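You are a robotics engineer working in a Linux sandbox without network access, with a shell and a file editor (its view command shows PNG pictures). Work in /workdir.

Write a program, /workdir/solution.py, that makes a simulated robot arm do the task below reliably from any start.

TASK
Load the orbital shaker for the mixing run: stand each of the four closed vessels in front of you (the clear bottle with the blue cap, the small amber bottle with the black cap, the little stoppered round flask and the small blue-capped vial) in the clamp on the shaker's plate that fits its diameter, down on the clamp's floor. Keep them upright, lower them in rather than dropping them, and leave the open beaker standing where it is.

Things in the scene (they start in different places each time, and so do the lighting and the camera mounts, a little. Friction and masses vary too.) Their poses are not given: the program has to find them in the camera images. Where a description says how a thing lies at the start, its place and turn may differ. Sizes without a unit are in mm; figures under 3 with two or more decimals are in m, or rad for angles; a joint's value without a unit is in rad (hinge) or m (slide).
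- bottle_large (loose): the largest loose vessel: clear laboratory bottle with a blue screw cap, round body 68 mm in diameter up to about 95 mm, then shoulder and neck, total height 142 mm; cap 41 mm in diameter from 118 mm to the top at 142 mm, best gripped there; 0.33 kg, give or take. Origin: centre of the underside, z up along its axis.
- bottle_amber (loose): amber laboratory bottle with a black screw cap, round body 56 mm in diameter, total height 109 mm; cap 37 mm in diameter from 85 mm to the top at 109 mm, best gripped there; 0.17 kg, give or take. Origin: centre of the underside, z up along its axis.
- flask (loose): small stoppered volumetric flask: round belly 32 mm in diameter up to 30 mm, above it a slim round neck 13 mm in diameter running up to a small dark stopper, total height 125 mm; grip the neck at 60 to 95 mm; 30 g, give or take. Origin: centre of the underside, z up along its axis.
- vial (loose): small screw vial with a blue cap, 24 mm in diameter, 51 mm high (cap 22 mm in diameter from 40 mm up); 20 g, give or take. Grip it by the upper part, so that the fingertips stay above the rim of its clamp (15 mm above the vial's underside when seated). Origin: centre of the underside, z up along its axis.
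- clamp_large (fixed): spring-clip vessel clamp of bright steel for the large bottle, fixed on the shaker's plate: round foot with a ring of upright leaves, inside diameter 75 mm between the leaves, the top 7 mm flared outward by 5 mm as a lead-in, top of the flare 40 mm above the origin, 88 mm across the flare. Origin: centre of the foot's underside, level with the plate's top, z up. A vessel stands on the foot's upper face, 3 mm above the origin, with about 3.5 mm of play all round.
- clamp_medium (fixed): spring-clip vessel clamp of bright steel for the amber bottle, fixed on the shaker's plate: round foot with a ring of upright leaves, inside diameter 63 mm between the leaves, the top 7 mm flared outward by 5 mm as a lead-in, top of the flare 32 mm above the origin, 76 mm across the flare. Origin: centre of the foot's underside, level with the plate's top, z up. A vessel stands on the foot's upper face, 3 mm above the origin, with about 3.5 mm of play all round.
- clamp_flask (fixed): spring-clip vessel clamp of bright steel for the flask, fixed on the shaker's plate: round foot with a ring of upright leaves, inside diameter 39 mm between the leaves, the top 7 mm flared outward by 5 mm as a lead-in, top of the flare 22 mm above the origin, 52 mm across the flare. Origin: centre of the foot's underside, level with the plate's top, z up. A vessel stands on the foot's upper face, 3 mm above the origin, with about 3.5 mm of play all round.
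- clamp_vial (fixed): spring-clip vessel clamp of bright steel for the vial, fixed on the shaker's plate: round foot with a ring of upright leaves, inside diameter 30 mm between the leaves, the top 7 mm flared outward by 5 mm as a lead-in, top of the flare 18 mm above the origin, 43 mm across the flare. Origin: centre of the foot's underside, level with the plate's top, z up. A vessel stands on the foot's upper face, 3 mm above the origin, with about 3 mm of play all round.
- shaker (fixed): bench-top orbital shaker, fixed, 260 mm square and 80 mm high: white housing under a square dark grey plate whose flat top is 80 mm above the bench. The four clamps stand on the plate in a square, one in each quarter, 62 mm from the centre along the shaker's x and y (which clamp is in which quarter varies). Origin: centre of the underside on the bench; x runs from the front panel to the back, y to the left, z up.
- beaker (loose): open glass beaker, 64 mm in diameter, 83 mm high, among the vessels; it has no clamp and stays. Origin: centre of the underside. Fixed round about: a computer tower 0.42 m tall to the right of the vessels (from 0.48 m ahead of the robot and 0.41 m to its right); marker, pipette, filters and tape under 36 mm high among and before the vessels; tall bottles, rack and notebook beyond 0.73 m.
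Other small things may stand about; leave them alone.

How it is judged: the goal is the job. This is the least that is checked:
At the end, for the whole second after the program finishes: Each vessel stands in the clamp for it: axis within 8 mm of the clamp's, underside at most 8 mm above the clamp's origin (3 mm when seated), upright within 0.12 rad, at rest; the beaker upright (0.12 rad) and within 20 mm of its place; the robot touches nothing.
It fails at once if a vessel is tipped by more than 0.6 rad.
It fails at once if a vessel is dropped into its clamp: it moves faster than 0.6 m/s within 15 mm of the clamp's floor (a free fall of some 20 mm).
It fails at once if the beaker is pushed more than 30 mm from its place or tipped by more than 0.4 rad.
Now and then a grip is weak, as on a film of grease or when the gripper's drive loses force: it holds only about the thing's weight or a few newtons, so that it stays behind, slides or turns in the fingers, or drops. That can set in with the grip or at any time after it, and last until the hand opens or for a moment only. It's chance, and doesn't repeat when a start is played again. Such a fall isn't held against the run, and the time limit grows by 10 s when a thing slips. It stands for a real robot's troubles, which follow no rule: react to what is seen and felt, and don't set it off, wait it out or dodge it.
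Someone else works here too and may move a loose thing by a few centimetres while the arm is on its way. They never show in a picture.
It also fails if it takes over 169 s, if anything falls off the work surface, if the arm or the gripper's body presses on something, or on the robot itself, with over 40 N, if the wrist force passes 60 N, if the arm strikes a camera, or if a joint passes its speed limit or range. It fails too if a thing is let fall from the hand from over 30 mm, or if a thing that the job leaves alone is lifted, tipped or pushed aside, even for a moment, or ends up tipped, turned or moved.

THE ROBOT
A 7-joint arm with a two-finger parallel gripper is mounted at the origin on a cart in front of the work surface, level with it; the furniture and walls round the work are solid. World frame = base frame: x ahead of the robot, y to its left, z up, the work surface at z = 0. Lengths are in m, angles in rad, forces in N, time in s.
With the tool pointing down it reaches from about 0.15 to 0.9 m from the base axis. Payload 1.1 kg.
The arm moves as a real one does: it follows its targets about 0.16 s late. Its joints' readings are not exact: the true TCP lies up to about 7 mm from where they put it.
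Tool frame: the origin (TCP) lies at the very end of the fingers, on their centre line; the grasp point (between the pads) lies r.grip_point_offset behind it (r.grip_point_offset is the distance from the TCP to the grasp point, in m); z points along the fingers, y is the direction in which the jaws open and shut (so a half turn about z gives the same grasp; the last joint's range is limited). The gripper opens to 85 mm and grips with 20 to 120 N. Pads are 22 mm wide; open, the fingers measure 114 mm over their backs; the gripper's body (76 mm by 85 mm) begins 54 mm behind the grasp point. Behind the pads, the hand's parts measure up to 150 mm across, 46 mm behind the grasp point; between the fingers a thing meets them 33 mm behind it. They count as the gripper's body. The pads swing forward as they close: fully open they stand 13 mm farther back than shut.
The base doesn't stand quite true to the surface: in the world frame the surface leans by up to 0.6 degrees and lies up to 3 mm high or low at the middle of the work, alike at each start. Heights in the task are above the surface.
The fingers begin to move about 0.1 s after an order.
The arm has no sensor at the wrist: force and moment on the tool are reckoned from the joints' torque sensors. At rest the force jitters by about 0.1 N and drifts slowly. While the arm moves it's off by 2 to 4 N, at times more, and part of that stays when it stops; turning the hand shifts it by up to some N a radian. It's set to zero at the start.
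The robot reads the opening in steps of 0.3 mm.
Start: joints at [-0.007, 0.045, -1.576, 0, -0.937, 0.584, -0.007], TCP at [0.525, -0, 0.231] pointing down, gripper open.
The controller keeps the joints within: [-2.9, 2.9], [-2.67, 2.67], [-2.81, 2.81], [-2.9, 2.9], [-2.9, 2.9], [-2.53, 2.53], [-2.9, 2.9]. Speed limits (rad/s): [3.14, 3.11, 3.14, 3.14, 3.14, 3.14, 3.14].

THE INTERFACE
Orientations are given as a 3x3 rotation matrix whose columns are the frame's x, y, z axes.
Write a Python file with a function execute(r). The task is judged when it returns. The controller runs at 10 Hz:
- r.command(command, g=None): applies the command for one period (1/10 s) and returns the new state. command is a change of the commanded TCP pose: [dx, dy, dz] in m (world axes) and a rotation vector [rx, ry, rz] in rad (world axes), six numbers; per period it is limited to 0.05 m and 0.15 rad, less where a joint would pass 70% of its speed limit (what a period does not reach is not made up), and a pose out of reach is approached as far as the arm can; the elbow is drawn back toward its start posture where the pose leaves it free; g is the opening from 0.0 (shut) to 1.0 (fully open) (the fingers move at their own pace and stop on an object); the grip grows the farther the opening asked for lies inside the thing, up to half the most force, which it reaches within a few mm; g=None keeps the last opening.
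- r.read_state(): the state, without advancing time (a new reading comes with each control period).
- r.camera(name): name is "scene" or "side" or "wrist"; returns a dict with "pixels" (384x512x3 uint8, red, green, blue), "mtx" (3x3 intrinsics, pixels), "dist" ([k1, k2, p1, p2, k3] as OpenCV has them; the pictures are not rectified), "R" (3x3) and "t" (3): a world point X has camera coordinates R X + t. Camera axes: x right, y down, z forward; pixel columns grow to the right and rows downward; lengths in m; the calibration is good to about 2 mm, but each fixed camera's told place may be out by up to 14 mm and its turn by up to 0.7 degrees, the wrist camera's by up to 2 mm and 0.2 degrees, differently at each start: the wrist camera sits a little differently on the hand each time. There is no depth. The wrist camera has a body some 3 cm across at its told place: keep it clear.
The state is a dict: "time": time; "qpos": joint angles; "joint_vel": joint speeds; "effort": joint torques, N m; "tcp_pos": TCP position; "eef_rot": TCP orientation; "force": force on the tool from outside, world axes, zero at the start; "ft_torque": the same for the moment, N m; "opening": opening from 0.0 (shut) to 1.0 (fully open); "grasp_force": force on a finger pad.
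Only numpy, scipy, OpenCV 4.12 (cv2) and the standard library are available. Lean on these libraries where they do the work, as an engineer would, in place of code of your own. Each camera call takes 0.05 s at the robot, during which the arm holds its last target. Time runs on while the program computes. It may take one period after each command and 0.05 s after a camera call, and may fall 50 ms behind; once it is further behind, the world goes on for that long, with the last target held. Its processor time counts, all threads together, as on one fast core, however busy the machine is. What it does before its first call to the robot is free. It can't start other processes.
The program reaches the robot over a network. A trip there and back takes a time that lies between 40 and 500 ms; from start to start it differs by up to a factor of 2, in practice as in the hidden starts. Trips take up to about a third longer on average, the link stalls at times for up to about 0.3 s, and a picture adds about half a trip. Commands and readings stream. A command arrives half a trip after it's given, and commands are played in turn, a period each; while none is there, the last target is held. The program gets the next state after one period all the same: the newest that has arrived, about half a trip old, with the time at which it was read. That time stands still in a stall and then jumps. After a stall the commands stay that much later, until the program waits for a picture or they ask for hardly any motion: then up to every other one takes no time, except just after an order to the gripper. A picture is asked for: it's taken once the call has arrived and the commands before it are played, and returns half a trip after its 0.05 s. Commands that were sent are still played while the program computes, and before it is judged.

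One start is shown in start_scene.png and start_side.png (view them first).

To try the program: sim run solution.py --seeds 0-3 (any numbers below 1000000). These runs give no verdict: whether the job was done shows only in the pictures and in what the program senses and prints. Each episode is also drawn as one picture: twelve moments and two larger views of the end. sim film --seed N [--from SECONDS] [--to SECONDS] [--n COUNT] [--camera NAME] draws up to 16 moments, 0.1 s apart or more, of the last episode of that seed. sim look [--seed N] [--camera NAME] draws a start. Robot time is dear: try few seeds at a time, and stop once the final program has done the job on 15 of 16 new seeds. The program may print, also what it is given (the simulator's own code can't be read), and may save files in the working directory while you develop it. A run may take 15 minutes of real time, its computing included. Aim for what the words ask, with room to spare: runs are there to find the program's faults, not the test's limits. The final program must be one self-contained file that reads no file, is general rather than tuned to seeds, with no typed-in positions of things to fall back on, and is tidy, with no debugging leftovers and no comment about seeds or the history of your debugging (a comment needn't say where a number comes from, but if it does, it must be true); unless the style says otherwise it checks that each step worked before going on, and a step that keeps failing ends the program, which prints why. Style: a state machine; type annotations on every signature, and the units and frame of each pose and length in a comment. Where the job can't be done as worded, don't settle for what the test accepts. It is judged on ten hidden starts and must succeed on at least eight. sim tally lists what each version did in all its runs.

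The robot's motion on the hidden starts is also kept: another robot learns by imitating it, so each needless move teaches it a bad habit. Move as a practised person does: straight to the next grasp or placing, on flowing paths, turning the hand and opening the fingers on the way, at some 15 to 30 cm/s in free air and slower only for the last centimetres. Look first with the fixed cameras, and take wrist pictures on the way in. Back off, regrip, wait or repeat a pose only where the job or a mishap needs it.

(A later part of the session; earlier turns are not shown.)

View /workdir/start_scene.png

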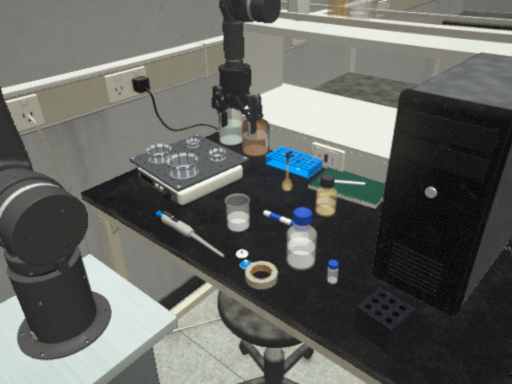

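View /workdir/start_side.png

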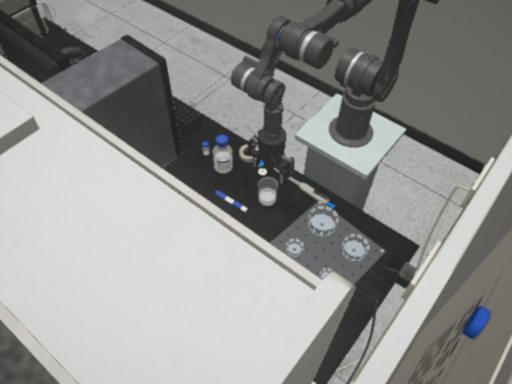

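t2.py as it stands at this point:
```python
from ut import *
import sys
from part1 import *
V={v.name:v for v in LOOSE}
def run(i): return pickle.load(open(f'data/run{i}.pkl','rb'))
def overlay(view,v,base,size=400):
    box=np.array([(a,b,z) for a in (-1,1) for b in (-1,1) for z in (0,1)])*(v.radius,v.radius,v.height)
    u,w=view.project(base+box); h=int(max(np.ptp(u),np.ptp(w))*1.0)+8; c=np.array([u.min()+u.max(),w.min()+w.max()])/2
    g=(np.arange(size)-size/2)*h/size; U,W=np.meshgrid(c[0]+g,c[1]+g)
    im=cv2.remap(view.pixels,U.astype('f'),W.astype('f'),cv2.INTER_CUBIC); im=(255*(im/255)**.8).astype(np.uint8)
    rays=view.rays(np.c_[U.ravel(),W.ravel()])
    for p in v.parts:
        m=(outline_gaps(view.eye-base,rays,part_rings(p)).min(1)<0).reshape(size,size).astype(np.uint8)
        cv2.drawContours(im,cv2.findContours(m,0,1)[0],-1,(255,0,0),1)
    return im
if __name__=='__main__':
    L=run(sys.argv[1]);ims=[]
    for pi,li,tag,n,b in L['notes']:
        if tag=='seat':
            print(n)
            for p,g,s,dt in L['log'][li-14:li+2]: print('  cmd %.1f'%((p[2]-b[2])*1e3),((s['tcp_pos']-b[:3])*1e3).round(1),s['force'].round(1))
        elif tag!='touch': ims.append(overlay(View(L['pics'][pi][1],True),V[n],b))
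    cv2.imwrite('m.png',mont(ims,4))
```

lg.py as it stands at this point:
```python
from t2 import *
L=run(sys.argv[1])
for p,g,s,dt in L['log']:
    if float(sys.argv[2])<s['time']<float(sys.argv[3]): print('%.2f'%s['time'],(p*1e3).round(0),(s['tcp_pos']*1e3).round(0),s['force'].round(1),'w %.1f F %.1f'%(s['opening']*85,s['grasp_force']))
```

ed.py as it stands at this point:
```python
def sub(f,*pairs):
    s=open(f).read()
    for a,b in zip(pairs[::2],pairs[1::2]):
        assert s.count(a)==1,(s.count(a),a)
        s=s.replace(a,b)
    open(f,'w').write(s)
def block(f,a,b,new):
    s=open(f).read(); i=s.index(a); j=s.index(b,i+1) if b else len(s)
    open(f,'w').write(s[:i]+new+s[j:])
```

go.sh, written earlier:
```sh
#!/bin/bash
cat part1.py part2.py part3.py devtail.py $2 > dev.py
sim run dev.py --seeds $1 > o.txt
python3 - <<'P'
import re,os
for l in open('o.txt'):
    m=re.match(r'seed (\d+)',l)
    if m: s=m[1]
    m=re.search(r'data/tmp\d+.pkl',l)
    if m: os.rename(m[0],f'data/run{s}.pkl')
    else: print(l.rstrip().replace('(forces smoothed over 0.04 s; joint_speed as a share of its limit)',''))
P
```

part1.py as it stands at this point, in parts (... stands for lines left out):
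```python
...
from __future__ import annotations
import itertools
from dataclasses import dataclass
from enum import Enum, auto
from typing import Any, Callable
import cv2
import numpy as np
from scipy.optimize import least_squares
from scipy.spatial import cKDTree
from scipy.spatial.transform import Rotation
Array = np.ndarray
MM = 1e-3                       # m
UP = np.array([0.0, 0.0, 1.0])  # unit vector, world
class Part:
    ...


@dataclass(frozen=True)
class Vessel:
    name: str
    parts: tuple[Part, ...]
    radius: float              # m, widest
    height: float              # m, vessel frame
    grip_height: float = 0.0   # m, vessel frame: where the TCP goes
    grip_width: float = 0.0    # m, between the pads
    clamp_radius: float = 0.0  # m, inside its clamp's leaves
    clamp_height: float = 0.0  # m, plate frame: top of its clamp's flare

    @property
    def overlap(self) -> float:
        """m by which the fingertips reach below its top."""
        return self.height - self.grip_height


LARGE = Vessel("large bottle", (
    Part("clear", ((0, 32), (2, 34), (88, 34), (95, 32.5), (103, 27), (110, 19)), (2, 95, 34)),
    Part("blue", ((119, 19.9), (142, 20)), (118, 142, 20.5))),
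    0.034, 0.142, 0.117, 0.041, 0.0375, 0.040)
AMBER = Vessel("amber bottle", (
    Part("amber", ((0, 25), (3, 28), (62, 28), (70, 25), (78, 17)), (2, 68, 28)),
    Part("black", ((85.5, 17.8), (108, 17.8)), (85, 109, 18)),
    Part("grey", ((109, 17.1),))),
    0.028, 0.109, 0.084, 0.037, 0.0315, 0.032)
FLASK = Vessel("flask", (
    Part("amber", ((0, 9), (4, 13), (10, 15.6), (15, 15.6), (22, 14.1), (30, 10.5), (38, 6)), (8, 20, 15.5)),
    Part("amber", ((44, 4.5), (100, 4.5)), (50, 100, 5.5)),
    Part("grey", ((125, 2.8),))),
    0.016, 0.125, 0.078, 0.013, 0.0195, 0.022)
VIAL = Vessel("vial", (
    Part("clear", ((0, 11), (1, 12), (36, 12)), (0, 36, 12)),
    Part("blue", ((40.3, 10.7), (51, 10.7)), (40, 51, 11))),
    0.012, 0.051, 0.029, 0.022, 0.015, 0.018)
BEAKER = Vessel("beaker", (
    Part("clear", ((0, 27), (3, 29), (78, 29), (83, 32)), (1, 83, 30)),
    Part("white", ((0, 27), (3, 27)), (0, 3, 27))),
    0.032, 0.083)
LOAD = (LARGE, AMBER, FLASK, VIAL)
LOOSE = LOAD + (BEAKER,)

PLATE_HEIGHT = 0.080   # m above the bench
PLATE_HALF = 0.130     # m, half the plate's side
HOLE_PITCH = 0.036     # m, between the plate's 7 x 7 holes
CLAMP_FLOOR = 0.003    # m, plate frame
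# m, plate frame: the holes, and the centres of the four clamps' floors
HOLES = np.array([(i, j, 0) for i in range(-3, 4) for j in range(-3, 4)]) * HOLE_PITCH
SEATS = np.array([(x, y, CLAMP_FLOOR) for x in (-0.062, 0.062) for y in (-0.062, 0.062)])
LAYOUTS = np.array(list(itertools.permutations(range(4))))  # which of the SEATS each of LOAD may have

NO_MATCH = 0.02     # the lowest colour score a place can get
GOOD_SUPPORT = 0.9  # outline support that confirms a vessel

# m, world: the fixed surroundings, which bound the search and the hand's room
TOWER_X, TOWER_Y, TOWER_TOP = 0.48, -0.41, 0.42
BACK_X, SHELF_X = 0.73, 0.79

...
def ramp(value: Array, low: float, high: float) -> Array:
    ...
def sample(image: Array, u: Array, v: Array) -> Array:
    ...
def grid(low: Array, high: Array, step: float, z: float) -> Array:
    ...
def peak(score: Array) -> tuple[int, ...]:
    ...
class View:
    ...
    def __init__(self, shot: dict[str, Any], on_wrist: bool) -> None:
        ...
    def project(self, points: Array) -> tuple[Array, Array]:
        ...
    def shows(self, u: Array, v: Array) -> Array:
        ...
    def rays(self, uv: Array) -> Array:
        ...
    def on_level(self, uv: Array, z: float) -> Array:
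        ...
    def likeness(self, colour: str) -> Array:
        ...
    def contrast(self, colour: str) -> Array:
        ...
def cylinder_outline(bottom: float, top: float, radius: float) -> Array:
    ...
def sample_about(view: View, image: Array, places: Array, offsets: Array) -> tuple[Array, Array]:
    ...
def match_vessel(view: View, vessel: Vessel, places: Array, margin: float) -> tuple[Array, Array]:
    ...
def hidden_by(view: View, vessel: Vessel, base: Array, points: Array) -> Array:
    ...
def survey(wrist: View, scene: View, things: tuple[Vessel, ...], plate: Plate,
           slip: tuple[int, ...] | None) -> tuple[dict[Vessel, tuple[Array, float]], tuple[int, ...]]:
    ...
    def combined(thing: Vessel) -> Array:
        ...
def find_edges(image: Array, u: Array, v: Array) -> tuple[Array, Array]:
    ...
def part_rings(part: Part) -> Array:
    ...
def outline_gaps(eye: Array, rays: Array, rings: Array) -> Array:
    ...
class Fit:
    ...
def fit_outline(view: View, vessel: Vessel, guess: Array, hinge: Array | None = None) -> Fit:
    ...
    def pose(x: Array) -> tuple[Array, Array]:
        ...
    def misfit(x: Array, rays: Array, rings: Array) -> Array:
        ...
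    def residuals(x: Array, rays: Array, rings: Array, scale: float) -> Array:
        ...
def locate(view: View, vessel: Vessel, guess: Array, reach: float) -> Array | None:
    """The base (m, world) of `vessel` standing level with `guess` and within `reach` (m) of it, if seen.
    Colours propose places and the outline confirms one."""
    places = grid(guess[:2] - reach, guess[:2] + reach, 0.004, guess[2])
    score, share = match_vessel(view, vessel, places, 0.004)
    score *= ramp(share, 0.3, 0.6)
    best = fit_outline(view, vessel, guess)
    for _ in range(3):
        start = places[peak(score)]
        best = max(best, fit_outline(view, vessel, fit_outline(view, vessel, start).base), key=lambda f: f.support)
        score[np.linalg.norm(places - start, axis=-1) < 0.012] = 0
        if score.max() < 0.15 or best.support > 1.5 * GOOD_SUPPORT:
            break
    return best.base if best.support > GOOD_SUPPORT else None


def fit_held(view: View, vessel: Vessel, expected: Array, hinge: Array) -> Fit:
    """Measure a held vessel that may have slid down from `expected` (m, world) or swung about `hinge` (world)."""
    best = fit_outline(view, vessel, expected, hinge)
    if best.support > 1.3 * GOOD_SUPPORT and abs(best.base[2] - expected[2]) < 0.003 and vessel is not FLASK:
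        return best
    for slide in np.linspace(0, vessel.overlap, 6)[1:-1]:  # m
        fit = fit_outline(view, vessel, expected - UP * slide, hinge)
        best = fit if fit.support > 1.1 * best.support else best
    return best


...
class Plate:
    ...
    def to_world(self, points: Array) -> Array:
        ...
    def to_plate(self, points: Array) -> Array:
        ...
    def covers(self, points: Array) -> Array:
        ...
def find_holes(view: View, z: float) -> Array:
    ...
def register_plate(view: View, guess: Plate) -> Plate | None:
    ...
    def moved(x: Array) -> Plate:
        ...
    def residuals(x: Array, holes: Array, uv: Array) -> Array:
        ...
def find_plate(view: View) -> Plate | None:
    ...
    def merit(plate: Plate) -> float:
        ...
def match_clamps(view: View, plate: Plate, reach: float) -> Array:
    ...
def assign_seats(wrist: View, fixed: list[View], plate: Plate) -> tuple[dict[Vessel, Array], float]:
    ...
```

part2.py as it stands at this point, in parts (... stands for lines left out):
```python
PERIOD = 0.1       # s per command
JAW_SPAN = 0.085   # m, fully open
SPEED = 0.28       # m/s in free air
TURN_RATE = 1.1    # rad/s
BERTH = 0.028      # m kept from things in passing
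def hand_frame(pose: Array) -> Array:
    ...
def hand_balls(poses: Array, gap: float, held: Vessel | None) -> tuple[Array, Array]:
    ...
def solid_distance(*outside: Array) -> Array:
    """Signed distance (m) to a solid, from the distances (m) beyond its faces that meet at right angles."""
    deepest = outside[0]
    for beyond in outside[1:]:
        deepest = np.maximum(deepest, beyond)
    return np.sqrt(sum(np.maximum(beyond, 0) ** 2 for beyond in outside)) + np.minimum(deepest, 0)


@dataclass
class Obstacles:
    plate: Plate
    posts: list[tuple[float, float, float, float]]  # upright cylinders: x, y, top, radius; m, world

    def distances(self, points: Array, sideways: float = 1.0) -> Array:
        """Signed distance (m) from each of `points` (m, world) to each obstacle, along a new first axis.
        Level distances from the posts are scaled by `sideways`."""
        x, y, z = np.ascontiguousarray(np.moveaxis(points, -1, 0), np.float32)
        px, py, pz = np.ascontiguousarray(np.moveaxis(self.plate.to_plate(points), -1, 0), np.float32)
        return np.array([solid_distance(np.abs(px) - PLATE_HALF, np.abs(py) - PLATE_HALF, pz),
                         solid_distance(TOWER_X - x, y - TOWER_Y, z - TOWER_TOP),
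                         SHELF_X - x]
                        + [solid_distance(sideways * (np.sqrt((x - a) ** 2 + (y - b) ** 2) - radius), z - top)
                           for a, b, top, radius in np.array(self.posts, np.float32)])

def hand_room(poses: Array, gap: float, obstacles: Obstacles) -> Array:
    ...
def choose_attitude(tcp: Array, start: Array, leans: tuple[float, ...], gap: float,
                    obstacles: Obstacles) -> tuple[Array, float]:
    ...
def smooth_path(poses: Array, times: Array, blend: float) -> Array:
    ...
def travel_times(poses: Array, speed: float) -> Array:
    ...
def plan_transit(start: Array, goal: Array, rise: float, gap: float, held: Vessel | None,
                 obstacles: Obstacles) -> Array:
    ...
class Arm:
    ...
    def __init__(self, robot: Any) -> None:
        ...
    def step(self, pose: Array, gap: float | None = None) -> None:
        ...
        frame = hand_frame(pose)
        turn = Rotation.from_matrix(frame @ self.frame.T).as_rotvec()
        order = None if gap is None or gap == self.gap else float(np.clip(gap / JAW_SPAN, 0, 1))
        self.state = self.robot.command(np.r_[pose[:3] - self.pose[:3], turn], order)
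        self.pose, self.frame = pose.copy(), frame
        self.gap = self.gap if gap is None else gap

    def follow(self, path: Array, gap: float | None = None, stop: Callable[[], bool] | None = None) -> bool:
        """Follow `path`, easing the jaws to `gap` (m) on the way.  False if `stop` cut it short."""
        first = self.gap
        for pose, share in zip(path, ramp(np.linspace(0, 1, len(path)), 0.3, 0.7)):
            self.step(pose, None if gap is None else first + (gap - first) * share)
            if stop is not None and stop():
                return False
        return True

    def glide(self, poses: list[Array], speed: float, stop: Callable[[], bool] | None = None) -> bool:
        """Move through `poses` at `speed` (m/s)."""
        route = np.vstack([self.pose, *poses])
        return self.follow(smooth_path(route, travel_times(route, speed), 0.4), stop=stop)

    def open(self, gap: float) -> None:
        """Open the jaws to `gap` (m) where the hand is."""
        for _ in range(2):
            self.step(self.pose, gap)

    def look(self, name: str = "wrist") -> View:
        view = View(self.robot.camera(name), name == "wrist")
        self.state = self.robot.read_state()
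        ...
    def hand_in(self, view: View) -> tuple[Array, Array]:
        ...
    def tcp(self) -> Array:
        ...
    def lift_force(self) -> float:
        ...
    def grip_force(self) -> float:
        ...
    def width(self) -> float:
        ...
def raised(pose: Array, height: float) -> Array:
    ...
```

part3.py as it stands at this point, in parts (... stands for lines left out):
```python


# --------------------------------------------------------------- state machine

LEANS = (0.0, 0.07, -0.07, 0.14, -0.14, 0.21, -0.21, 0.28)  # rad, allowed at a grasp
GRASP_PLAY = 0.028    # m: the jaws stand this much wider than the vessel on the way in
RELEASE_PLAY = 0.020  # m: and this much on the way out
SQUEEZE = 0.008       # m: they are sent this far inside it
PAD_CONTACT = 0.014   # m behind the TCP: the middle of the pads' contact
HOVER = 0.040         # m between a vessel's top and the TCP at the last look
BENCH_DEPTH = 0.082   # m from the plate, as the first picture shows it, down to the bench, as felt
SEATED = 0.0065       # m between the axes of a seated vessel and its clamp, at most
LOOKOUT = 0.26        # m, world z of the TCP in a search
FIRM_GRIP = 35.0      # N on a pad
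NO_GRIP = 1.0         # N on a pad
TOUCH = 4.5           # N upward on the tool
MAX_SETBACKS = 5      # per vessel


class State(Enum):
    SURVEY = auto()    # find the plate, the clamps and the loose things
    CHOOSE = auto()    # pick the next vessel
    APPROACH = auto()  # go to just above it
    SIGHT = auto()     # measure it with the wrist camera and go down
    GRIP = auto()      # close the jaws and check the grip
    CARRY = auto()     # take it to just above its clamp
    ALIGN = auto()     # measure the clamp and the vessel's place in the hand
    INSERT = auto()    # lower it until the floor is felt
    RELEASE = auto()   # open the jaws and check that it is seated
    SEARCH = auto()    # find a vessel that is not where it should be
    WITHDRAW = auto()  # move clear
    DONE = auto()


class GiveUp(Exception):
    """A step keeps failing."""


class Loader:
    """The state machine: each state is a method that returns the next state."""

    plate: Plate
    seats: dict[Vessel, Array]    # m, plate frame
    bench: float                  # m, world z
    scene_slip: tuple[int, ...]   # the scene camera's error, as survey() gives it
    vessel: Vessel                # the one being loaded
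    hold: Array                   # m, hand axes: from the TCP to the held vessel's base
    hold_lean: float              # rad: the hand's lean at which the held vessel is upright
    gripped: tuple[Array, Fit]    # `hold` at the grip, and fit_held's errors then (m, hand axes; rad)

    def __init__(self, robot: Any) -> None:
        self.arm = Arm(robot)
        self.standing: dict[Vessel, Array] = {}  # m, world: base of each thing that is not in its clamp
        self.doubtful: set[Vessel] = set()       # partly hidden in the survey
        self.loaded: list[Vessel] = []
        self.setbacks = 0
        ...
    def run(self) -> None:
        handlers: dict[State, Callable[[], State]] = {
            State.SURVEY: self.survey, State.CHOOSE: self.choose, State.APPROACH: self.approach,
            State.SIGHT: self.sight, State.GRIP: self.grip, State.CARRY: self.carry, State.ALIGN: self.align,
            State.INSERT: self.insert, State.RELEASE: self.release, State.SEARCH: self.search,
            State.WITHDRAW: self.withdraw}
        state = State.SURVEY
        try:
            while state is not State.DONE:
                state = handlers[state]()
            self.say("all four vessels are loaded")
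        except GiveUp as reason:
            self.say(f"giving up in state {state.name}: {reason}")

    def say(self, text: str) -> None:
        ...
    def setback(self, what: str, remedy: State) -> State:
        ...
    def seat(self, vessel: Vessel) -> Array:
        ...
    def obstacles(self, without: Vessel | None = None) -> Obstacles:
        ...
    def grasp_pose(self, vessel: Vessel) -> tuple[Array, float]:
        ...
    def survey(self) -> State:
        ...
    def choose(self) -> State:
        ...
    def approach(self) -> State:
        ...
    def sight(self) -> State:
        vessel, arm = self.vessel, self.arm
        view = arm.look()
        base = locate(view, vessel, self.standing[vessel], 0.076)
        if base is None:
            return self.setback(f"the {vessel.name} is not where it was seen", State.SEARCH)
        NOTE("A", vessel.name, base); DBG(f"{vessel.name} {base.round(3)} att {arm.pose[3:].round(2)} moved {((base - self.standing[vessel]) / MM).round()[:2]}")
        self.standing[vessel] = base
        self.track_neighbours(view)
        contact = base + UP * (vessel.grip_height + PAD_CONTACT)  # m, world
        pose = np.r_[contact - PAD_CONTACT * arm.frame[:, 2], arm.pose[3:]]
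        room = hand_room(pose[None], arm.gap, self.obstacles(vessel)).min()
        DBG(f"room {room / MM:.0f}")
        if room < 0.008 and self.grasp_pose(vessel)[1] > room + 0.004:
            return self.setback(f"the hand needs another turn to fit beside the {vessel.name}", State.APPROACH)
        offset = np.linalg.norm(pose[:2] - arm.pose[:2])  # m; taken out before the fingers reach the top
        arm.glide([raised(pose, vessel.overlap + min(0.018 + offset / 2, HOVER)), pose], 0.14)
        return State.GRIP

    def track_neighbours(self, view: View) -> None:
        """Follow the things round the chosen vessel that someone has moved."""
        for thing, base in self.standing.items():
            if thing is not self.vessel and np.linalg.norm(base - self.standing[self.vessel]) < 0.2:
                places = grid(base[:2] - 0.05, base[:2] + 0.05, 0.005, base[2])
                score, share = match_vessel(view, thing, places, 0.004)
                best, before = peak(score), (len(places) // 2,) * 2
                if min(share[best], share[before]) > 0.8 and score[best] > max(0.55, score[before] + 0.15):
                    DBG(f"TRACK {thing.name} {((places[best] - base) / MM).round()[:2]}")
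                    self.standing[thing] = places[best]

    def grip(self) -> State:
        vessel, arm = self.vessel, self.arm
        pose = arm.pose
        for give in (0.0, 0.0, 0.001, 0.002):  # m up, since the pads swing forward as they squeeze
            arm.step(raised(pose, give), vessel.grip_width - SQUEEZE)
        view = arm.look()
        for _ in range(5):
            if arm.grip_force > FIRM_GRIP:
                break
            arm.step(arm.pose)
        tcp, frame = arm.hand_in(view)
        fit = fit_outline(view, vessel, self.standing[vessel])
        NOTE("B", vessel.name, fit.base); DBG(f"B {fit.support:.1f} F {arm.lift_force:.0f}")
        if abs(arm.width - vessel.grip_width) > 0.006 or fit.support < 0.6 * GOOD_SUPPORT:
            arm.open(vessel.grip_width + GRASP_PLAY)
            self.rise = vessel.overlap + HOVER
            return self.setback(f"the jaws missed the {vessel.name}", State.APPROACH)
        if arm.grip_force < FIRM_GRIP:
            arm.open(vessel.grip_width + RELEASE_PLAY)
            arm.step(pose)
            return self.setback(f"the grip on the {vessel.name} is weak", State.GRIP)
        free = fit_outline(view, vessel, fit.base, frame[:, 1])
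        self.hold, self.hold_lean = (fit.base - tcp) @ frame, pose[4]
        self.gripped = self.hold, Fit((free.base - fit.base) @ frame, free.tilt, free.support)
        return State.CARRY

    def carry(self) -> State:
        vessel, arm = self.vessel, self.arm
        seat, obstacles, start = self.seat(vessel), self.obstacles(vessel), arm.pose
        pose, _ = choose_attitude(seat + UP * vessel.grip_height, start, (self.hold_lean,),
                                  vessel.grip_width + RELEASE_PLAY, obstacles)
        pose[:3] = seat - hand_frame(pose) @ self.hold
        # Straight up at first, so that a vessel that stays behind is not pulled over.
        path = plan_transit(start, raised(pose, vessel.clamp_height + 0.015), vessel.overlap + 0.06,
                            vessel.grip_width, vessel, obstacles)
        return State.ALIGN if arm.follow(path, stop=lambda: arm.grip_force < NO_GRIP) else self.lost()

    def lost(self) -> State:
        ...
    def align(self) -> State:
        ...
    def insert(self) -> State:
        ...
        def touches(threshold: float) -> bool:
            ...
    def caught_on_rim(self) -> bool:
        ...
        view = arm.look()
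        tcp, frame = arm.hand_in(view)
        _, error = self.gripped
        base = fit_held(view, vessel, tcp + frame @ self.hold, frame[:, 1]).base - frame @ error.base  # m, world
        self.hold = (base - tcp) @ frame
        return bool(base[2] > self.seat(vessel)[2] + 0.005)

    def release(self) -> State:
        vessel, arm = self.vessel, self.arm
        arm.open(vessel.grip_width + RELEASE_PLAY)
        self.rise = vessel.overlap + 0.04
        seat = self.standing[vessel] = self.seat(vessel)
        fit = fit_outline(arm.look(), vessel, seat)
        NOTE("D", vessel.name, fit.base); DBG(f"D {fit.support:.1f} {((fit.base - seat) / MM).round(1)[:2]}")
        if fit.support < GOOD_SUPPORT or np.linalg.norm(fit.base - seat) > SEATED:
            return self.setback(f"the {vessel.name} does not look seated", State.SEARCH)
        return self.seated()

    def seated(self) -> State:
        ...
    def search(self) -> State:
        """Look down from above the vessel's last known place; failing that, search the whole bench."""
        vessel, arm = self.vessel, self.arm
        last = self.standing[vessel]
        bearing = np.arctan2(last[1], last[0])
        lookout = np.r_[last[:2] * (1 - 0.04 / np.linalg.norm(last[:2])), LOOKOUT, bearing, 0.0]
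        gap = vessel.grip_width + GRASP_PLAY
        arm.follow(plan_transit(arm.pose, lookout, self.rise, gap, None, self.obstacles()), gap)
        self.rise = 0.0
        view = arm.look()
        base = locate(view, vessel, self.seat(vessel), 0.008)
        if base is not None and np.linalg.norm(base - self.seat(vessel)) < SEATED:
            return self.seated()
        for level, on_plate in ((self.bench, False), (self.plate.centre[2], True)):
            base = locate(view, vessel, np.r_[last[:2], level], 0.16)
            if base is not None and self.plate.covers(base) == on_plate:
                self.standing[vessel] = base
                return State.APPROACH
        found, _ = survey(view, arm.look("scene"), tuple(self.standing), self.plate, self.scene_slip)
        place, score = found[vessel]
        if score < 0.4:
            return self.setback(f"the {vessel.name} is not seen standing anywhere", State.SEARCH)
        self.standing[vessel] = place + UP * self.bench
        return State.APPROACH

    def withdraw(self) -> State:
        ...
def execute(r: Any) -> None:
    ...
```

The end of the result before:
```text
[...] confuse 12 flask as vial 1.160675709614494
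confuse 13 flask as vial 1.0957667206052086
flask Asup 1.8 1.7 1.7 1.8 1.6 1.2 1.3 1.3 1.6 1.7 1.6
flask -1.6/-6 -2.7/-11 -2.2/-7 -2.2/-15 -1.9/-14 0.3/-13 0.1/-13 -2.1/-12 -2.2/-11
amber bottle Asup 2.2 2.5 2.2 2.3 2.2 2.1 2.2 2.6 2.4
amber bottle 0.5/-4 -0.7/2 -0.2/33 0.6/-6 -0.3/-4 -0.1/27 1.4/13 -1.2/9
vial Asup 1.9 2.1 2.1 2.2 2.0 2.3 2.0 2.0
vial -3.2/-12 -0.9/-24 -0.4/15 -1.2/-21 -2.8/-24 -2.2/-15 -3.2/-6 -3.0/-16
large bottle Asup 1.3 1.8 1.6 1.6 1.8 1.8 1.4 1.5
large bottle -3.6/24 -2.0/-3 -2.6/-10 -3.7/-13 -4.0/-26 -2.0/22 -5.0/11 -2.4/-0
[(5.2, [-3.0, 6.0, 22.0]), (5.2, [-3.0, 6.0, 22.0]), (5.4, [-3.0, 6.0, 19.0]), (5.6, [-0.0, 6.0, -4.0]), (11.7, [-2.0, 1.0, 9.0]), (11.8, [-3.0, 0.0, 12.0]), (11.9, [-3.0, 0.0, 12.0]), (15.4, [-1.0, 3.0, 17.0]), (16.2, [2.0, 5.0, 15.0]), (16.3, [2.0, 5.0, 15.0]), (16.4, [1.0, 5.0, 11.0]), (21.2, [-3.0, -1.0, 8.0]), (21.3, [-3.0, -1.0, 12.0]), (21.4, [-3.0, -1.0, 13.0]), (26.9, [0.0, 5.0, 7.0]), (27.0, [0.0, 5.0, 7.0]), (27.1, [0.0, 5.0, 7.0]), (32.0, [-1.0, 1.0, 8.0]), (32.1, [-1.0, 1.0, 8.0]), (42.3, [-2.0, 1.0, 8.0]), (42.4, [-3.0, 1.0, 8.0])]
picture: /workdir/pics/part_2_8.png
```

```bash
cd /workdir; python3 - <<'E'
from t2 import *
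for i,t,b in ((2,15.3,(.64,-.12)),(3,1.6,(.665,-.1)),(8,14.5,(.468,.007)),(9,14.2,(.435,-.28)),(13,11.7,(.65,-.14))):
    L=run(i);T=np.array([s['time'] for p,g,s,dt in L['log']]);P=np.array([s['tcp_pos'] for p,g,s,dt in L['log']])-(*b,0)
    for dt in (-1,-.5,0):
        p=np.array([np.interp(t+dt,T,c) for c in P.T]);print(i,dt,p,'%.3f'%np.linalg.norm(p),end='; ')
    print('min before %.3f'%np.linalg.norm(P[T<t],axis=1).min(),[round(s['time'],1) for n,c,s in L['pics'] if abs(s['time']-t)<2])
E
python3 lg.py 8 13.9 16.3; sim film --seed 8 --from 14.2 --to 16.4 --n 12 --camera wrist
```

View /workdir/pics/part_3_8.png

```text
2 -1 [-0.1773 -0.2289  0.0404] 0.292; 2 -0.5 [-0.1577 -0.1737  0.1111] 0.260; 2 0 [-0.1295 -0.0447  0.14  ] 0.196; min before 0.196 [13.8]
3 -1 [-0.1401  0.1     0.231 ] 0.288; 3 -0.5 [-0.1401  0.1     0.231 ] 0.288; 3 0 [-0.1148  0.0988  0.217 ] 0.265; min before 0.273 [0.2, 0.4, 0.7, 2.3]
8 -1 [0.077  0.1928 0.2227] 0.305; 8 -0.5 [0.0308 0.0703 0.2013] 0.215; 8 0 [0.0054 0.0051 0.1883] 0.188; min before 0.192 [14.5, 16.1]
9 -1 [0.0598 0.1488 0.1712] 0.235; 9 -0.5 [0.0549 0.1349 0.1685] 0.223; 9 0 [0.0533 0.1326 0.1266] 0.191; min before 0.193 [13.3, 15.2]
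13 -1 [-0.1529  0.3708  0.2331] 0.464; 13 -0.5 [-0.172   0.2445  0.1951] 0.357; 13 0 [-0.1931  0.1164  0.1556] 0.274; min before 0.278 [12.7]
14.00 [475.  19. 187.] [499.  77. 201.] [ 0.7  2.1 -2.1] w 69.0 F 0.0
14.08 [472.  10. 186.] [491.  58. 198.] [-1.3  2.5 -1.4] w 69.0 F 0.0
14.18 [470.   6. 185.] [484.  39. 195.] [ 1.   2.7 -0.7] w 69.0 F 0.0
14.30 [470.   5. 185.] [477.  20. 191.] [0.6 1.3 0.4] w 69.0 F 0.0
14.66 [470.   5. 184.] [471.   6. 186.] [ 1.2  3.2 -0.9] w 69.0 F 0.0
14.74 [469.   5. 180.] [471.   6. 186.] [ 1.3  2.  -1.1] w 69.0 F 0.0
14.85 [469.   6. 171.] [470.   5. 185.] [ 0.8  2.8 -1.8] w 69.0 F 0.0
14.93 [468.   7. 159.] [470.   5. 184.] [ 0.8  2.3 -1.1] w 69.0 F 0.0
15.05 [468.   7. 146.] [469.   5. 180.] [-0.6  1.7 -0.5] w 69.0 F 0.0
15.15 [468.   7. 134.] [469.   5. 173.] [0.9 1.5 2.7] w 69.0 F 0.0
15.25 [468.   7. 125.] [469.   5. 161.] [0.7 1.8 0.6] w 69.0 F 0.0
15.35 [468.   7. 121.] [468.   6. 147.] [-0.2  2.3 -1. ] w 69.0 F 0.0
15.44 [468.   7. 120.] [468.   6. 136.] [-1.1  2.8 16.6] w 69.0 F 10.3
15.55 [468.   7. 120.] [472.   9. 132.] [1.9 3.1 1.9] w 69.0 F 0.0
15.66 [468.   7. 120.] [468.   8. 123.] [-1.5  1.2 -2.1] w 69.0 F 0.0
15.73 [468.   7. 121.] [467.   8. 120.] [0.1 4.5 1.6] w 65.5 F 1.3
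15.86 [468.   7. 122.] [468.   8. 120.] [1.4 2.4 1.4] w 47.3 F 0.5
16.21 [468.   7. 123.] [469.   8. 121.] [ 1.6  4.5 15. ] w 39.7 F 58.1
picture: /workdir/pics/part_3_8.png
```

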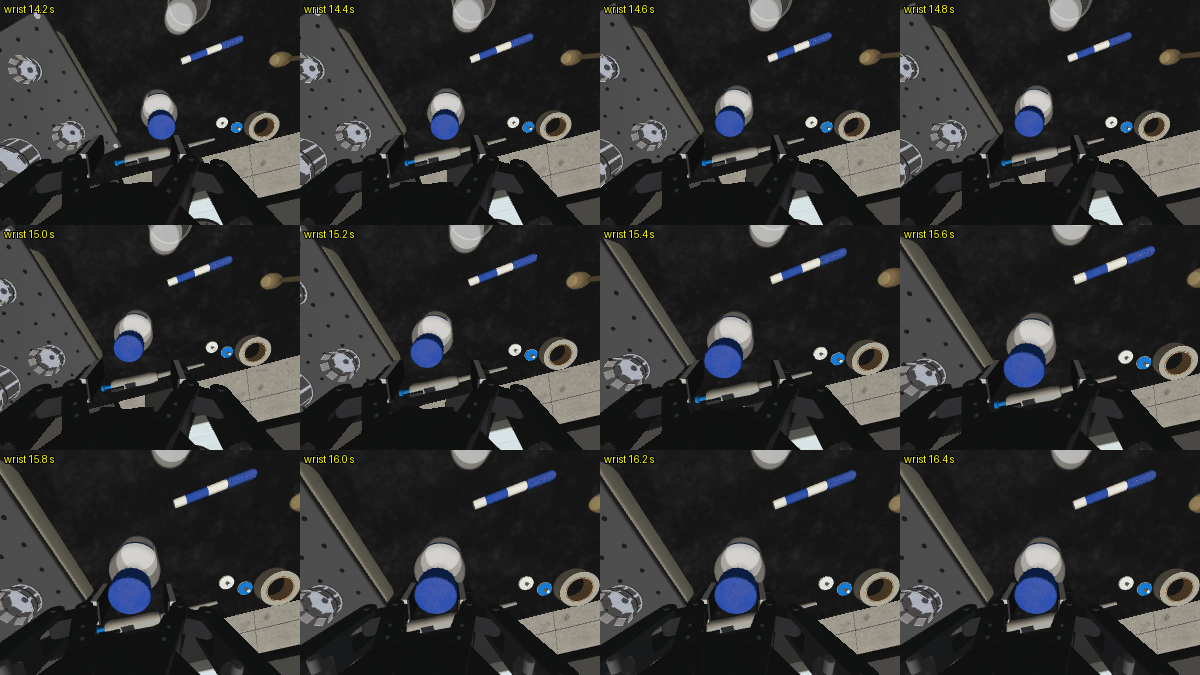

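```bash
cd /workdir; export OMP_NUM_THREADS=1 OPENBLAS_NUM_THREADS=1; python3 - <<'E'
from ed import *
sub('part1.py',"    height: float              # m, vessel frame\n","    height: float              # m, vessel frame\n    support: float             # outline support (see Fit) that confirms it on the bench\n",
"0.034, 0.142,","0.034, 0.142, 0.95,","0.028, 0.109,","0.028, 0.109, 1.4,","0.016, 0.125,","0.016, 0.125, 0.9,","0.012, 0.051,","0.012, 0.051, 1.35,","0.032, 0.083)","0.032, 0.083, 1.1)",
"NO_MATCH = 0.02     # the lowest colour score a place can get\nGOOD_SUPPORT = 0.9  # outline support that confirms a vessel","NO_MATCH = 0.02  # the lowest colour score a place can get",
"1.5 * GOOD_SUPPORT","1.35 * vessel.support","best.support > GOOD_SUPPORT else","best.support > vessel.support else",
"1.3 * GOOD_SUPPORT and abs(best.base[2] - expected[2]) < 0.003","1.2 and abs(best.base[2] - expected[2]) < 0.004")
f='part2.py'
block(f,'    def follow','    def open','''    def follow(self, path: Array, gap: float | None = None, stop: Callable[[], bool] | None = None,
               during: tuple[float, float] = (0.3, 0.7)) -> bool:
        """Follow `path`, easing the jaws to `gap` (m) over the share `during` of it.  False if `stop` cut it short."""
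        first = self.gap
        for pose, share in zip(path, ramp(np.linspace(0, 1, len(path)), *during)):
            self.step(pose, None if gap is None else first + (gap - first) * share)
            if stop is not None and stop():
                return False
        return True

    def glide(self, poses: list[Array], speed: float, stop: Callable[[], bool] | None = None,
              gap: float | None = None) -> bool:
        """Move through `poses` at `speed` (m/s), bringing the jaws to `gap` (m) at the very end."""
        route = np.vstack([self.pose, *poses])
        return self.follow(smooth_path(route, travel_times(route, speed), 0.4), gap, stop, (0.8, 1.0))

''')
f='part3.py'
sub(f,"GRASP_PLAY = 0.028 ","GRASP_PLAY = 0.040 ","HOVER = 0.040 ","HOVER = 0.020 ",
"    ALIGN = auto() ","    SET_DOWN = auto()  # put it back, to renew a grip that has weakened\n    ALIGN = auto() ",
"State.WITHDRAW: self.withdraw}","State.SET_DOWN: self.set_down, State.WITHDRAW: self.withdraw}",
"    gripped: tuple[Array, Fit]    # `hold` at the grip, and fit_held's errors then (m, hand axes; rad)\n",
"    gripped: Grip\n",
'''class Loader:''','''@dataclass
class Grip:
    """How a vessel was gripped, while it still stood."""
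    pose: Array        # of the hand
    hold: Array        # m, hand axes: from the TCP to the vessel's base
    seen_hold: Array   # the same as fit_held would have measured it
    seen_tilt: float   # rad, likewise


class Loader:''')
block(f,"        contact = base + UP","    def track_neighbours",'''        pose = np.r_[base + UP * vessel.grip_height, arm.pose[3:]]
        if hand_room(pose[None], arm.gap, self.obstacles(vessel)).min() < 0.01:
            pose, room = self.grasp_pose(vessel)
            DBG(f"RETURN {pose[3:].round(2)} room {room / MM:.0f}")
            if abs(pose[3] - arm.pose[3]) > 0.5:
                return self.setback(f"the hand must turn to fit beside the {vessel.name}", State.APPROACH)
        pose[:3] += PAD_CONTACT * (UP - hand_frame(pose)[:, 2])
        force = arm.lift_force
        if arm.glide([raised(pose, vessel.overlap + HOVER - 0.003), pose], 0.12,
                     lambda: arm.lift_force - force > 2 * TOUCH, vessel.grip_width + RELEASE_PLAY):
            return State.GRIP
        arm.step(np.r_[arm.tcp, arm.pose[3:]])
        self.rise = 2 * HOVER
        return self.setback(f"a finger met something beside the {vessel.name}", State.APPROACH)

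''')
sub(f,'''                    DBG(f"TRACK {thing.name} {((places[best] - base) / MM).round()[:2]}")
                    self.standing[thing] = places[best]
''','''                    moved = locate(view, thing, base, 0.05)
                    DBG(f"TRACK {thing.name} {None if moved is None else ((moved - base) / MM).round()[:2]}")
                    self.standing[thing] = base if moved is None else moved
''',
"        if abs(arm.width - vessel.grip_width) > 0.006 or fit.support < 0.6 * GOOD_SUPPORT:",
"""        if (abs(arm.width - vessel.grip_width) > 0.006 or fit.support < 0.55 * vessel.support
                or abs((fit.base - self.standing[vessel]) @ frame[:, 0]) > 0.006):""",
"self.rise = vessel.overlap + HOVER","self.rise = vessel.overlap + 2 * HOVER",
'''            arm.open(vessel.grip_width + RELEASE_PLAY)
            arm.step(pose)
''','''            arm.step(pose)
            arm.open(vessel.grip_width + RELEASE_PLAY, 4)
''',
"self.gripped = self.hold, Fit((free.base - fit.base) @ frame, free.tilt, free.support)","self.gripped = Grip(pose, self.hold, (free.base - tcp) @ frame, free.tilt)",
"fit.support < GOOD_SUPPORT or","fit.support < 0.7 * vessel.support or",
'''        base = locate(view, vessel, self.seat(vessel), 0.008)
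        if base is not None and np.linalg.norm(base - self.seat(vessel)) < SEATED:
            return self.seated()
''','',
'''((self.bench, False), (self.plate.centre[2], True))''','''((self.seat(vessel)[2], True), (self.bench, False))''',
'''                self.standing[vessel] = base
                return State.APPROACH''','''                self.standing[vessel] = base
                return self.seated() if np.linalg.norm(base - self.seat(vessel)) < SEATED else State.APPROACH''')
sub('part2.py','''gap: float) -> None:
        """Open the jaws to `gap` (m) where the hand is."""
        for _ in range(2):''','''gap: float, periods: int = 2) -> None:
        """Open the jaws to `gap` (m) where the hand is."""
        for _ in range(periods):''')
block(f,"        return State.ALIGN if arm.follow","    def lost",'''
        def near_start() -> bool:
            return bool(np.linalg.norm(arm.pose[:2] - start[:2]) < 0.03)

        if arm.follow(path, stop=lambda: arm.grip_force < (WEAK_GRIP if near_start() else NO_GRIP)):
            return State.ALIGN
        return self.setback(f"the grip on the {vessel.name} gives way", State.SET_DOWN) if near_start() else self.lost()

    def set_down(self) -> State:
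        arm = self.arm
        view = arm.look()
        if not self.measure_hold(view):
            return self.lost()
        pose = raised(self.gripped.pose, (arm.frame @ (self.gripped.hold - self.hold))[2])
        self.lower([np.r_[pose[:2], arm.pose[2], pose[3:]]], pose)
        if arm.grip_force < NO_GRIP:
            return self.lost()
        arm.open(self.vessel.grip_width + GRASP_PLAY)
        self.rise = 0.0
        return State.SIGHT

''')
block(f,"    def align","    def release",'''    def measure_hold(self, view: View) -> bool:
        """Update `hold` and `hold_lean` if the vessel has slid or swung in the jaws.  False if it is gone."""
        vessel, arm, gripped = self.vessel, self.arm, self.gripped
        if arm.grip_force < NO_GRIP:
            return False
        tcp, frame = arm.hand_in(view)
        fit = fit_held(view, vessel, tcp + frame @ self.hold, frame[:, 1])
        # Glare can fool either picture, so a change counts only as far as both references agree on it.
        slide = min((tcp + frame @ hold - fit.base)[2] for hold in (gripped.hold, gripped.seen_hold))  # m, down
        swing = float(np.median([0.0, fit.tilt, fit.tilt - gripped.seen_tilt]))                        # rad
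        NOTE("C", vessel.name, fit.base); DBG(f"C {fit.support:.1f} {slide / MM:.1f} {swing:.3f} G{arm.grip_force:.0f}")
        if fit.support > 0.6:
            swing = swing if abs(swing) > 0.03 else 0.0
            pivot = UP * PAD_CONTACT  # m, hand axes
            hold = gripped.hold - (slide if slide > 0.003 else 0.0) * UP @ hand_frame(gripped.pose)
            self.hold = pivot + Rotation.from_euler("y", swing).apply(hold - pivot)
            self.hold_lean = arm.pose[4] - swing
        return True

    def align(self) -> State:
        view = self.arm.look()
        if not self.measure_hold(view):
            return self.lost()
        plate = register_plate(view, self.plate)
        if plate is None and not self.loaded:  # later on, the last close measurement is good enough
            self.arm.glide([raised(self.arm.pose, 0.02)], 0.15)
            return self.setback("too few of the plate's holes are seen", State.ALIGN)
        self.plate = plate or self.plate
        return State.INSERT

    def lower(self, via: list[Array], pose: Array) -> float:
        """Lower the held vessel through the poses `via` until it is felt to stand, which should be at
        `pose`.  Returns how far (m) above `pose` it stopped."""
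        arm = self.arm
        forces = [arm.lift_force]
        # m, world z: a slippery grip gives no touch, so go no deeper than an unslid vessel would need
        deepest = pose[2] + (hand_frame(pose) @ (self.hold - self.gripped.hold))[2] - 0.003

        def stopped() -> bool:
            forces.append(arm.lift_force)
            threshold = TOUCH if arm.tcp[2] < pose[2] + 0.006 else 2 * TOUCH  # the force is rougher at speed
            return bool(forces[-1] - np.median(forces) > threshold or arm.grip_force < NO_GRIP)

        arm.glide([*via, raised(pose, 0.003)], 0.07, stopped)
        for _ in range(40):
            if stopped() or arm.tcp[2] < deepest:
                break
            # Staying within 4 mm of the reading bounds the force, however late the reading is.
            arm.step(raised(arm.pose, np.clip(arm.tcp[2] - 0.004 - arm.pose[2], -0.0012, 0.0)))
        DBG(f"touch {(arm.tcp[2] - pose[2]) / MM:.1f} {forces[-1] - np.median(forces):.0f}N"); NOTE("touch", self.vessel.name, arm.tcp[2] - pose[2])
        short = float(arm.tcp[2] - pose[2])
        arm.step(raised(arm.pose, max(arm.tcp[2] - 0.001 - arm.pose[2], 0.0)))
        return short

    def insert(self) -> State:
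        vessel, arm = self.vessel, self.arm
        seat = self.seat(vessel)
        pose = np.r_[arm.pose[:4], self.hold_lean]
        pose[:3] = seat - hand_frame(pose) @ self.hold
        if self.lower([raised(pose, vessel.clamp_height + 0.004)], pose) < 0.007:
            return State.RELEASE
        view = arm.look()  # an early touch: it has either slid down to the floor or caught on the rim
        tcp, frame = arm.hand_in(view)
        if not self.measure_hold(view) or (tcp + frame @ self.hold)[2] < seat[2] + 0.006:
            return State.RELEASE
        arm.glide([raised(pose, vessel.clamp_height + 0.015)], 0.1)
        return self.setback(f"the {vessel.name} caught on its clamp", State.ALIGN)

''')
sub(f,'''FIRM_GRIP = 35.0      # N on a pad
NO_GRIP = 1.0         # N on a pad''','''WEAK_GRIP = 30.0      # N on a pad, below which the grip is weak
NO_GRIP = 0.05        # N on a pad, below which the jaws are empty''',"> FIRM_GRIP","> WEAK_GRIP","< FIRM_GRIP","< WEAK_GRIP",
"[raised(pose, vessel.overlap + HOVER - 0.003), pose]","[np.r_[pose[:2], max(arm.pose[2] - 0.003, pose[2]), pose[3:]], pose]")
E
./go.sh 8,14-20 | grep -v -e drawn -e printed
```

```text
seed 8: ran (44.29 s, 0.3 s of it while the program computed)
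  peaks : {'wrist_N': 27.66, 'joint_speed': 0.18}; upsets: ['bottle_large was moved 16 mm at 14.1 s']
     12.2 s  amber bottle [ 0.418 -0.406  0.003] att [-1.05 -0.07] moved [ 3. -6.] | B 1.9 F 21 | C 1.6 -0.0 0.000 G57 | touch 1.3 6N | D 1.9 [ 0.4 -0.2] >> the amber bottle OK
     21.4 s  large bottle [0.477 0.02  0.003] att [-0.3  0. ] moved [ 7. 15.] | B 1.6 F 21 | C 1.4 5.9 -0.009 G61 | touch -0.3 8N | D 1.2 [ 0.5 -0.3] >> the large bottle OK
     31.8 s  vial [ 0.643 -0.311  0.003] att [-0.75 -0.21] moved [ 3. -1.] | B 1.9 F 7 | C 1.4 0.5 0.015 G59 | touch -0.5 5N | D 1.6 [ 1.9 -0.7] >> the vial OK
     41.8 s  flask [ 0.49  -0.266  0.003] att [-0.6  0. ] moved [ 5. -1.] | B 2.2 F 6 | C 2.3 2.4 -0.008 G58 | touch 0.4 8N | D 1.7 [ 1.4 -0.1] >> the flask OK
     42.7 s   >> all four vessels are loaded
seed 14: ran (43.03 s, 0.31 s of it while the program computed)
  peaks : {'wrist_N': 25.39, 'joint_speed': 0.18}
     10.5 s  flask [ 0.438 -0.135  0.004] att [-0.  0.] moved [-2. -5.] | B 2.2 F 8 | C 2.2 -0.3 0.000 G58 | touch 2.0 5N | D 1.8 [0.7 0.2] >> the flask OK
     22.3 s  large bottle [ 0.633 -0.307  0.004] att [-0.75 -0.21] moved [3. 3.] | B 1.9 F 17 | C 1.5 1.8 -0.001 G59 | touch 0.8 7N | D 1.6 [1.9 0.2] >> the large bottle OK
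     31.6 s  vial [ 0.512 -0.026  0.004] att [-0.3  0. ] moved [-3. -1.] | B 1.9 F 16 | C 1.4 1.4 -0.013 G59 | touch 0.9 5N | D 1.6 [1.3 0.3] >> the vial OK
     40.7 s  amber bottle [ 0.668 -0.062  0.004] att [-0.3  0. ] moved [ 3. -2.] | B 2.0 F 22 | C 1.6 0.1 -0.006 G57 | touch 0.1 7N | D 2.2 [-0.2 -0.3] >> the amber bottle OK
     41.5 s   >> all four vessels are loaded
seed 15: ran (43.98 s, 0.37 s of it while the program computed)
  peaks : {'wrist_N': 29.27, 'joint_speed': 0.2}
     10.2 s  flask [0.6   0.038 0.004] att [0.45 0.  ] moved [5. 3.] | B 1.8 F 0 | C 2.2 0.0 -0.003 G59 | touch 0.1 8N | D 2.2 [1.1 0. ] >> the flask OK
     21.4 s  large bottle [ 0.622 -0.254  0.004] att [0.45 0.  ] moved [-3. -4.] | B 1.6 F 20 | C 1.4 1.2 0.000 G60 | touch 0.7 8N | D 1.3 [ 1.2 -3.4] >> the large bottle OK
     30.8 s  amber bottle [ 0.437 -0.08   0.004] att [0.45 0.  ] moved [ 2. -0.] | B 2.2 F 25 | C 1.6 0.4 0.000 G59 | touch 1.2 7N | D 2.6 [ 0.3 -0.6] >> the amber bottle OK
     41.7 s  vial [ 0.378 -0.352  0.004] att [0.15 0.  ] moved [ 3. -7.] | B 1.6 F 17 | C 1.2 1.4 -0.009 G59 | touch 1.8 6N | D 1.8 [ 0.6 -0.5] >> the vial OK
     42.5 s   >> all four vessels are loaded
seed 16: ran (45.89 s, 0.35 s of it while the program computed)
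  peaks : {'wrist_N': 22.43, 'joint_speed': 0.2}; upsets: ['bottle_large was moved 20 mm at 2.1 s']
     11.1 s  vial [ 0.665 -0.214  0.004] att [-0.  0.] moved [-0.  1.] | B 1.8 F 12 | C 1.3 1.2 -0.006 G59 | touch -0.5 7N | D 1.8 [ 2.  -0.5] >> the vial OK
     23.4 s  amber bottle [ 0.397 -0.359  0.004] att [-0.  0.] moved [ 7. -4.] | B 1.5 F 20 | C 1.6 -0.6 0.004 G59 | touch 1.1 6N | D 2.0 [-0.3 -0.6] >> the amber bottle OK
     33.6 s  flask [ 0.442 -0.141  0.004] att [-0.  0.] moved [ 2. -1.] | B 2.2 F 5 | C 2.1 0.2 -0.000 G59 | touch 0.6 8N | D 2.1 [ 1.7 -0.2] >> the flask OK
     43.6 s  large bottle [ 0.74  -0.014  0.004] att [-0.6  -0.21] moved [20. -4.] | RETURN [-0.75 -0.21] room 3 | B 1.7 F 15 | C 1.5 0.2 0.002 G58 | touch -1.5 5N | D 1.2 [ 1.9 -0.8] >> the large bottle OK
     44.4 s   >> all four vessels are loaded
seed 17: ran (43.11 s, 0.36 s of it while the program computed)
  peaks : {'wrist_N': 23.35, 'joint_speed': 0.19}
      9.3 s  large bottle [ 0.481 -0.044  0.004] att [-0.  0.] moved [ 1. -4.] | B 1.4 F 23 | C 1.3 0.7 -0.013 G60 | touch 0.5 9N | D 1.5 [ 1.1 -1.5] >> the large bottle OK
     19.5 s  amber bottle [ 0.666 -0.161  0.004] att [-0.  0.] moved [ 1. -1.] | B 1.8 F 20 | C 1.6 -0.5 0.000 G58 | touch -0.5 6N | D 2.1 [ 1.3 -0.2] >> the amber bottle OK
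     25.8 s  vial [ 0.387 -0.392  0.004] att [-0.75  0.  ] moved [ 2. -2.] | B 1.7 F 3 >> the grip on the vial is weak
     32.2 s  B 1.7 F 12 | C 1.3 0.6 -0.007 G59 | touch 1.1 5N | D 1.7 [0.7 0.4] >> the vial OK
     40.7 s  flask [ 0.659 -0.039  0.004] att [-0.6  0. ] moved [ 4. -4.] | B 2.1 F 5 | C 2.2 0.9 -0.002 G59 | touch -0.8 8N | D 1.7 [1.6 0.1] >> the flask OK
     41.6 s   >> all four vessels are loaded
seed 18: ran (41.53 s, 0.37 s of it while the program computed)
  peaks : {'wrist_N': 23.03, 'joint_speed': 0.22}; upsets: ['bottle_large was moved 35 mm at 2.6 s']
     11.4 s  large bottle [ 0.432 -0.339  0.004] att [-0.  0.] moved [37. 16.] | B 1.1 F 20 | C 1.4 0.5 0.007 G61 | touch 1.3 8N | D 1.2 [ 1.8 -1.6] >> the large bottle OK
     20.6 s  amber bottle [ 0.678 -0.02   0.004] att [-0.   -0.07] moved [-2.  0.] | B 2.4 F 21 | C 1.6 -0.5 -0.001 G58 | touch -0.5 6N | D 2.6 [ 0.3 -0.7] >> the amber bottle OK
     30.1 s  flask [ 0.493 -0.146  0.004] att [-0.  0.] moved [3. 4.] | TRACK beaker [ 0. -5.] | B 2.0 F 7 | C 2.2 2.3 -0.010 G59 | touch 0.6 9N | D 1.9 [1.4 0.1] >> the flask OK
     39.3 s  vial [ 0.663 -0.196  0.004] att [-0.  0.] moved [-2. -1.] | B 2.2 F 14 | C 1.4 1.1 -0.002 G59 | touch -0.4 7N | D 1.7 [ 2.3 -0.4] >> the vial OK
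     40.0 s   >> all four vessels are loaded
seed 19: ran (44.08 s, 0.37 s of it while the program computed)
  peaks : {'wrist_N': 28.0, 'joint_speed': 0.23}
     10.2 s  flask [ 0.494 -0.247  0.003] att [0.3 0. ] moved [-1. -7.] | B 2.1 F 2 | C 2.1 2.2 -0.007 G58 | touch 1.4 7N | D 2.1 [ 0.4 -0.3] >> the flask OK
     20.3 s  large bottle [ 0.632 -0.153  0.003] att [0.3 0. ] moved [2. 2.] | TRACK vial [ 3. -5.] | B 1.6 F 19 | C 1.4 1.6 0.000 G58 | touch 0.3 5N | D 1.3 [-0.4 -1.9] >> the large bottle OK
     28.4 s  amber bottle [0.471 0.009 0.003] att [0.3 0. ] moved [ 1. -1.] | B 1.8 F 23 | C 1.6 0.4 0.000 G58 | touch 1.0 6N | D 2.2 [1.3 0.3] >> the amber bottle OK
     32.9 s  vial [ 0.668 -0.225  0.003] att [0.3 0. ] moved [-0.  0.] | B 2.0 F 8 >> the grip on the vial gives way
     41.9 s  C 1.3 -1.3 0.000 G3 | touch -3.3 2N | vial [ 0.667 -0.224  0.003] att [0.3 0. ] moved [-1.  1.] | B 2.0 F -2 | C 1.4 1.2 -0.006 G59 | touch -0.7 5N | D 1.8 [2.3 0. ] >> the vial OK
     42.7 s   >> all four vessels are loaded
seed 20: ran (47.22 s, 0.45 s of it while the program computed)
  peaks : {'wrist_N': 21.8, 'joint_speed': 0.21}; upsets: ['bottle_large was moved 26 mm at 11.6 s']
      9.3 s  vial [ 0.436 -0.052  0.004] att [0. 0.] moved [ 1. -2.] | B 1.7 F 19 | C 1.3 0.4 0.000 G59 | touch 1.3 6N | D 1.6 [1.3 0. ] >> the vial OK
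     20.7 s  large bottle [ 0.622 -0.28   0.004] att [-0.6  -0.21] moved [-18.  20.] | B 1.5 F 15 | C 1.4 2.5 0.000 G58 | touch 0.2 6N | D 1.3 [ 2.  -0.2] >> the large bottle OK
     25.3 s  flask [ 0.624 -0.089  0.004] att [-0.3  0. ] moved [-1. -4.] | B 2.2 F 4 >> the grip on the flask gives way
     34.4 s  C 2.1 -0.1 -0.001 G3 | touch -3.1 0N | flask [ 0.623 -0.089  0.004] att [-0.3  0. ] moved [-0. -0.] | B 2.1 F 1 | C 2.1 2.3 -0.008 G59 | touch -0.5 5N | D 1.6 [ 1.4 -0.2] >> the flask OK
     45.0 s  amber bottle [ 0.428 -0.35   0.004] att [0. 0.] moved [8. 0.] | B 1.4 F 23 | C 1.6 -0.0 0.000 G59 | touch 1.5 6N | D 2.1 [ 0.2 -0.7] >> the amber bottle OK
     45.8 s   >> all four vessels are loaded
8 run
```

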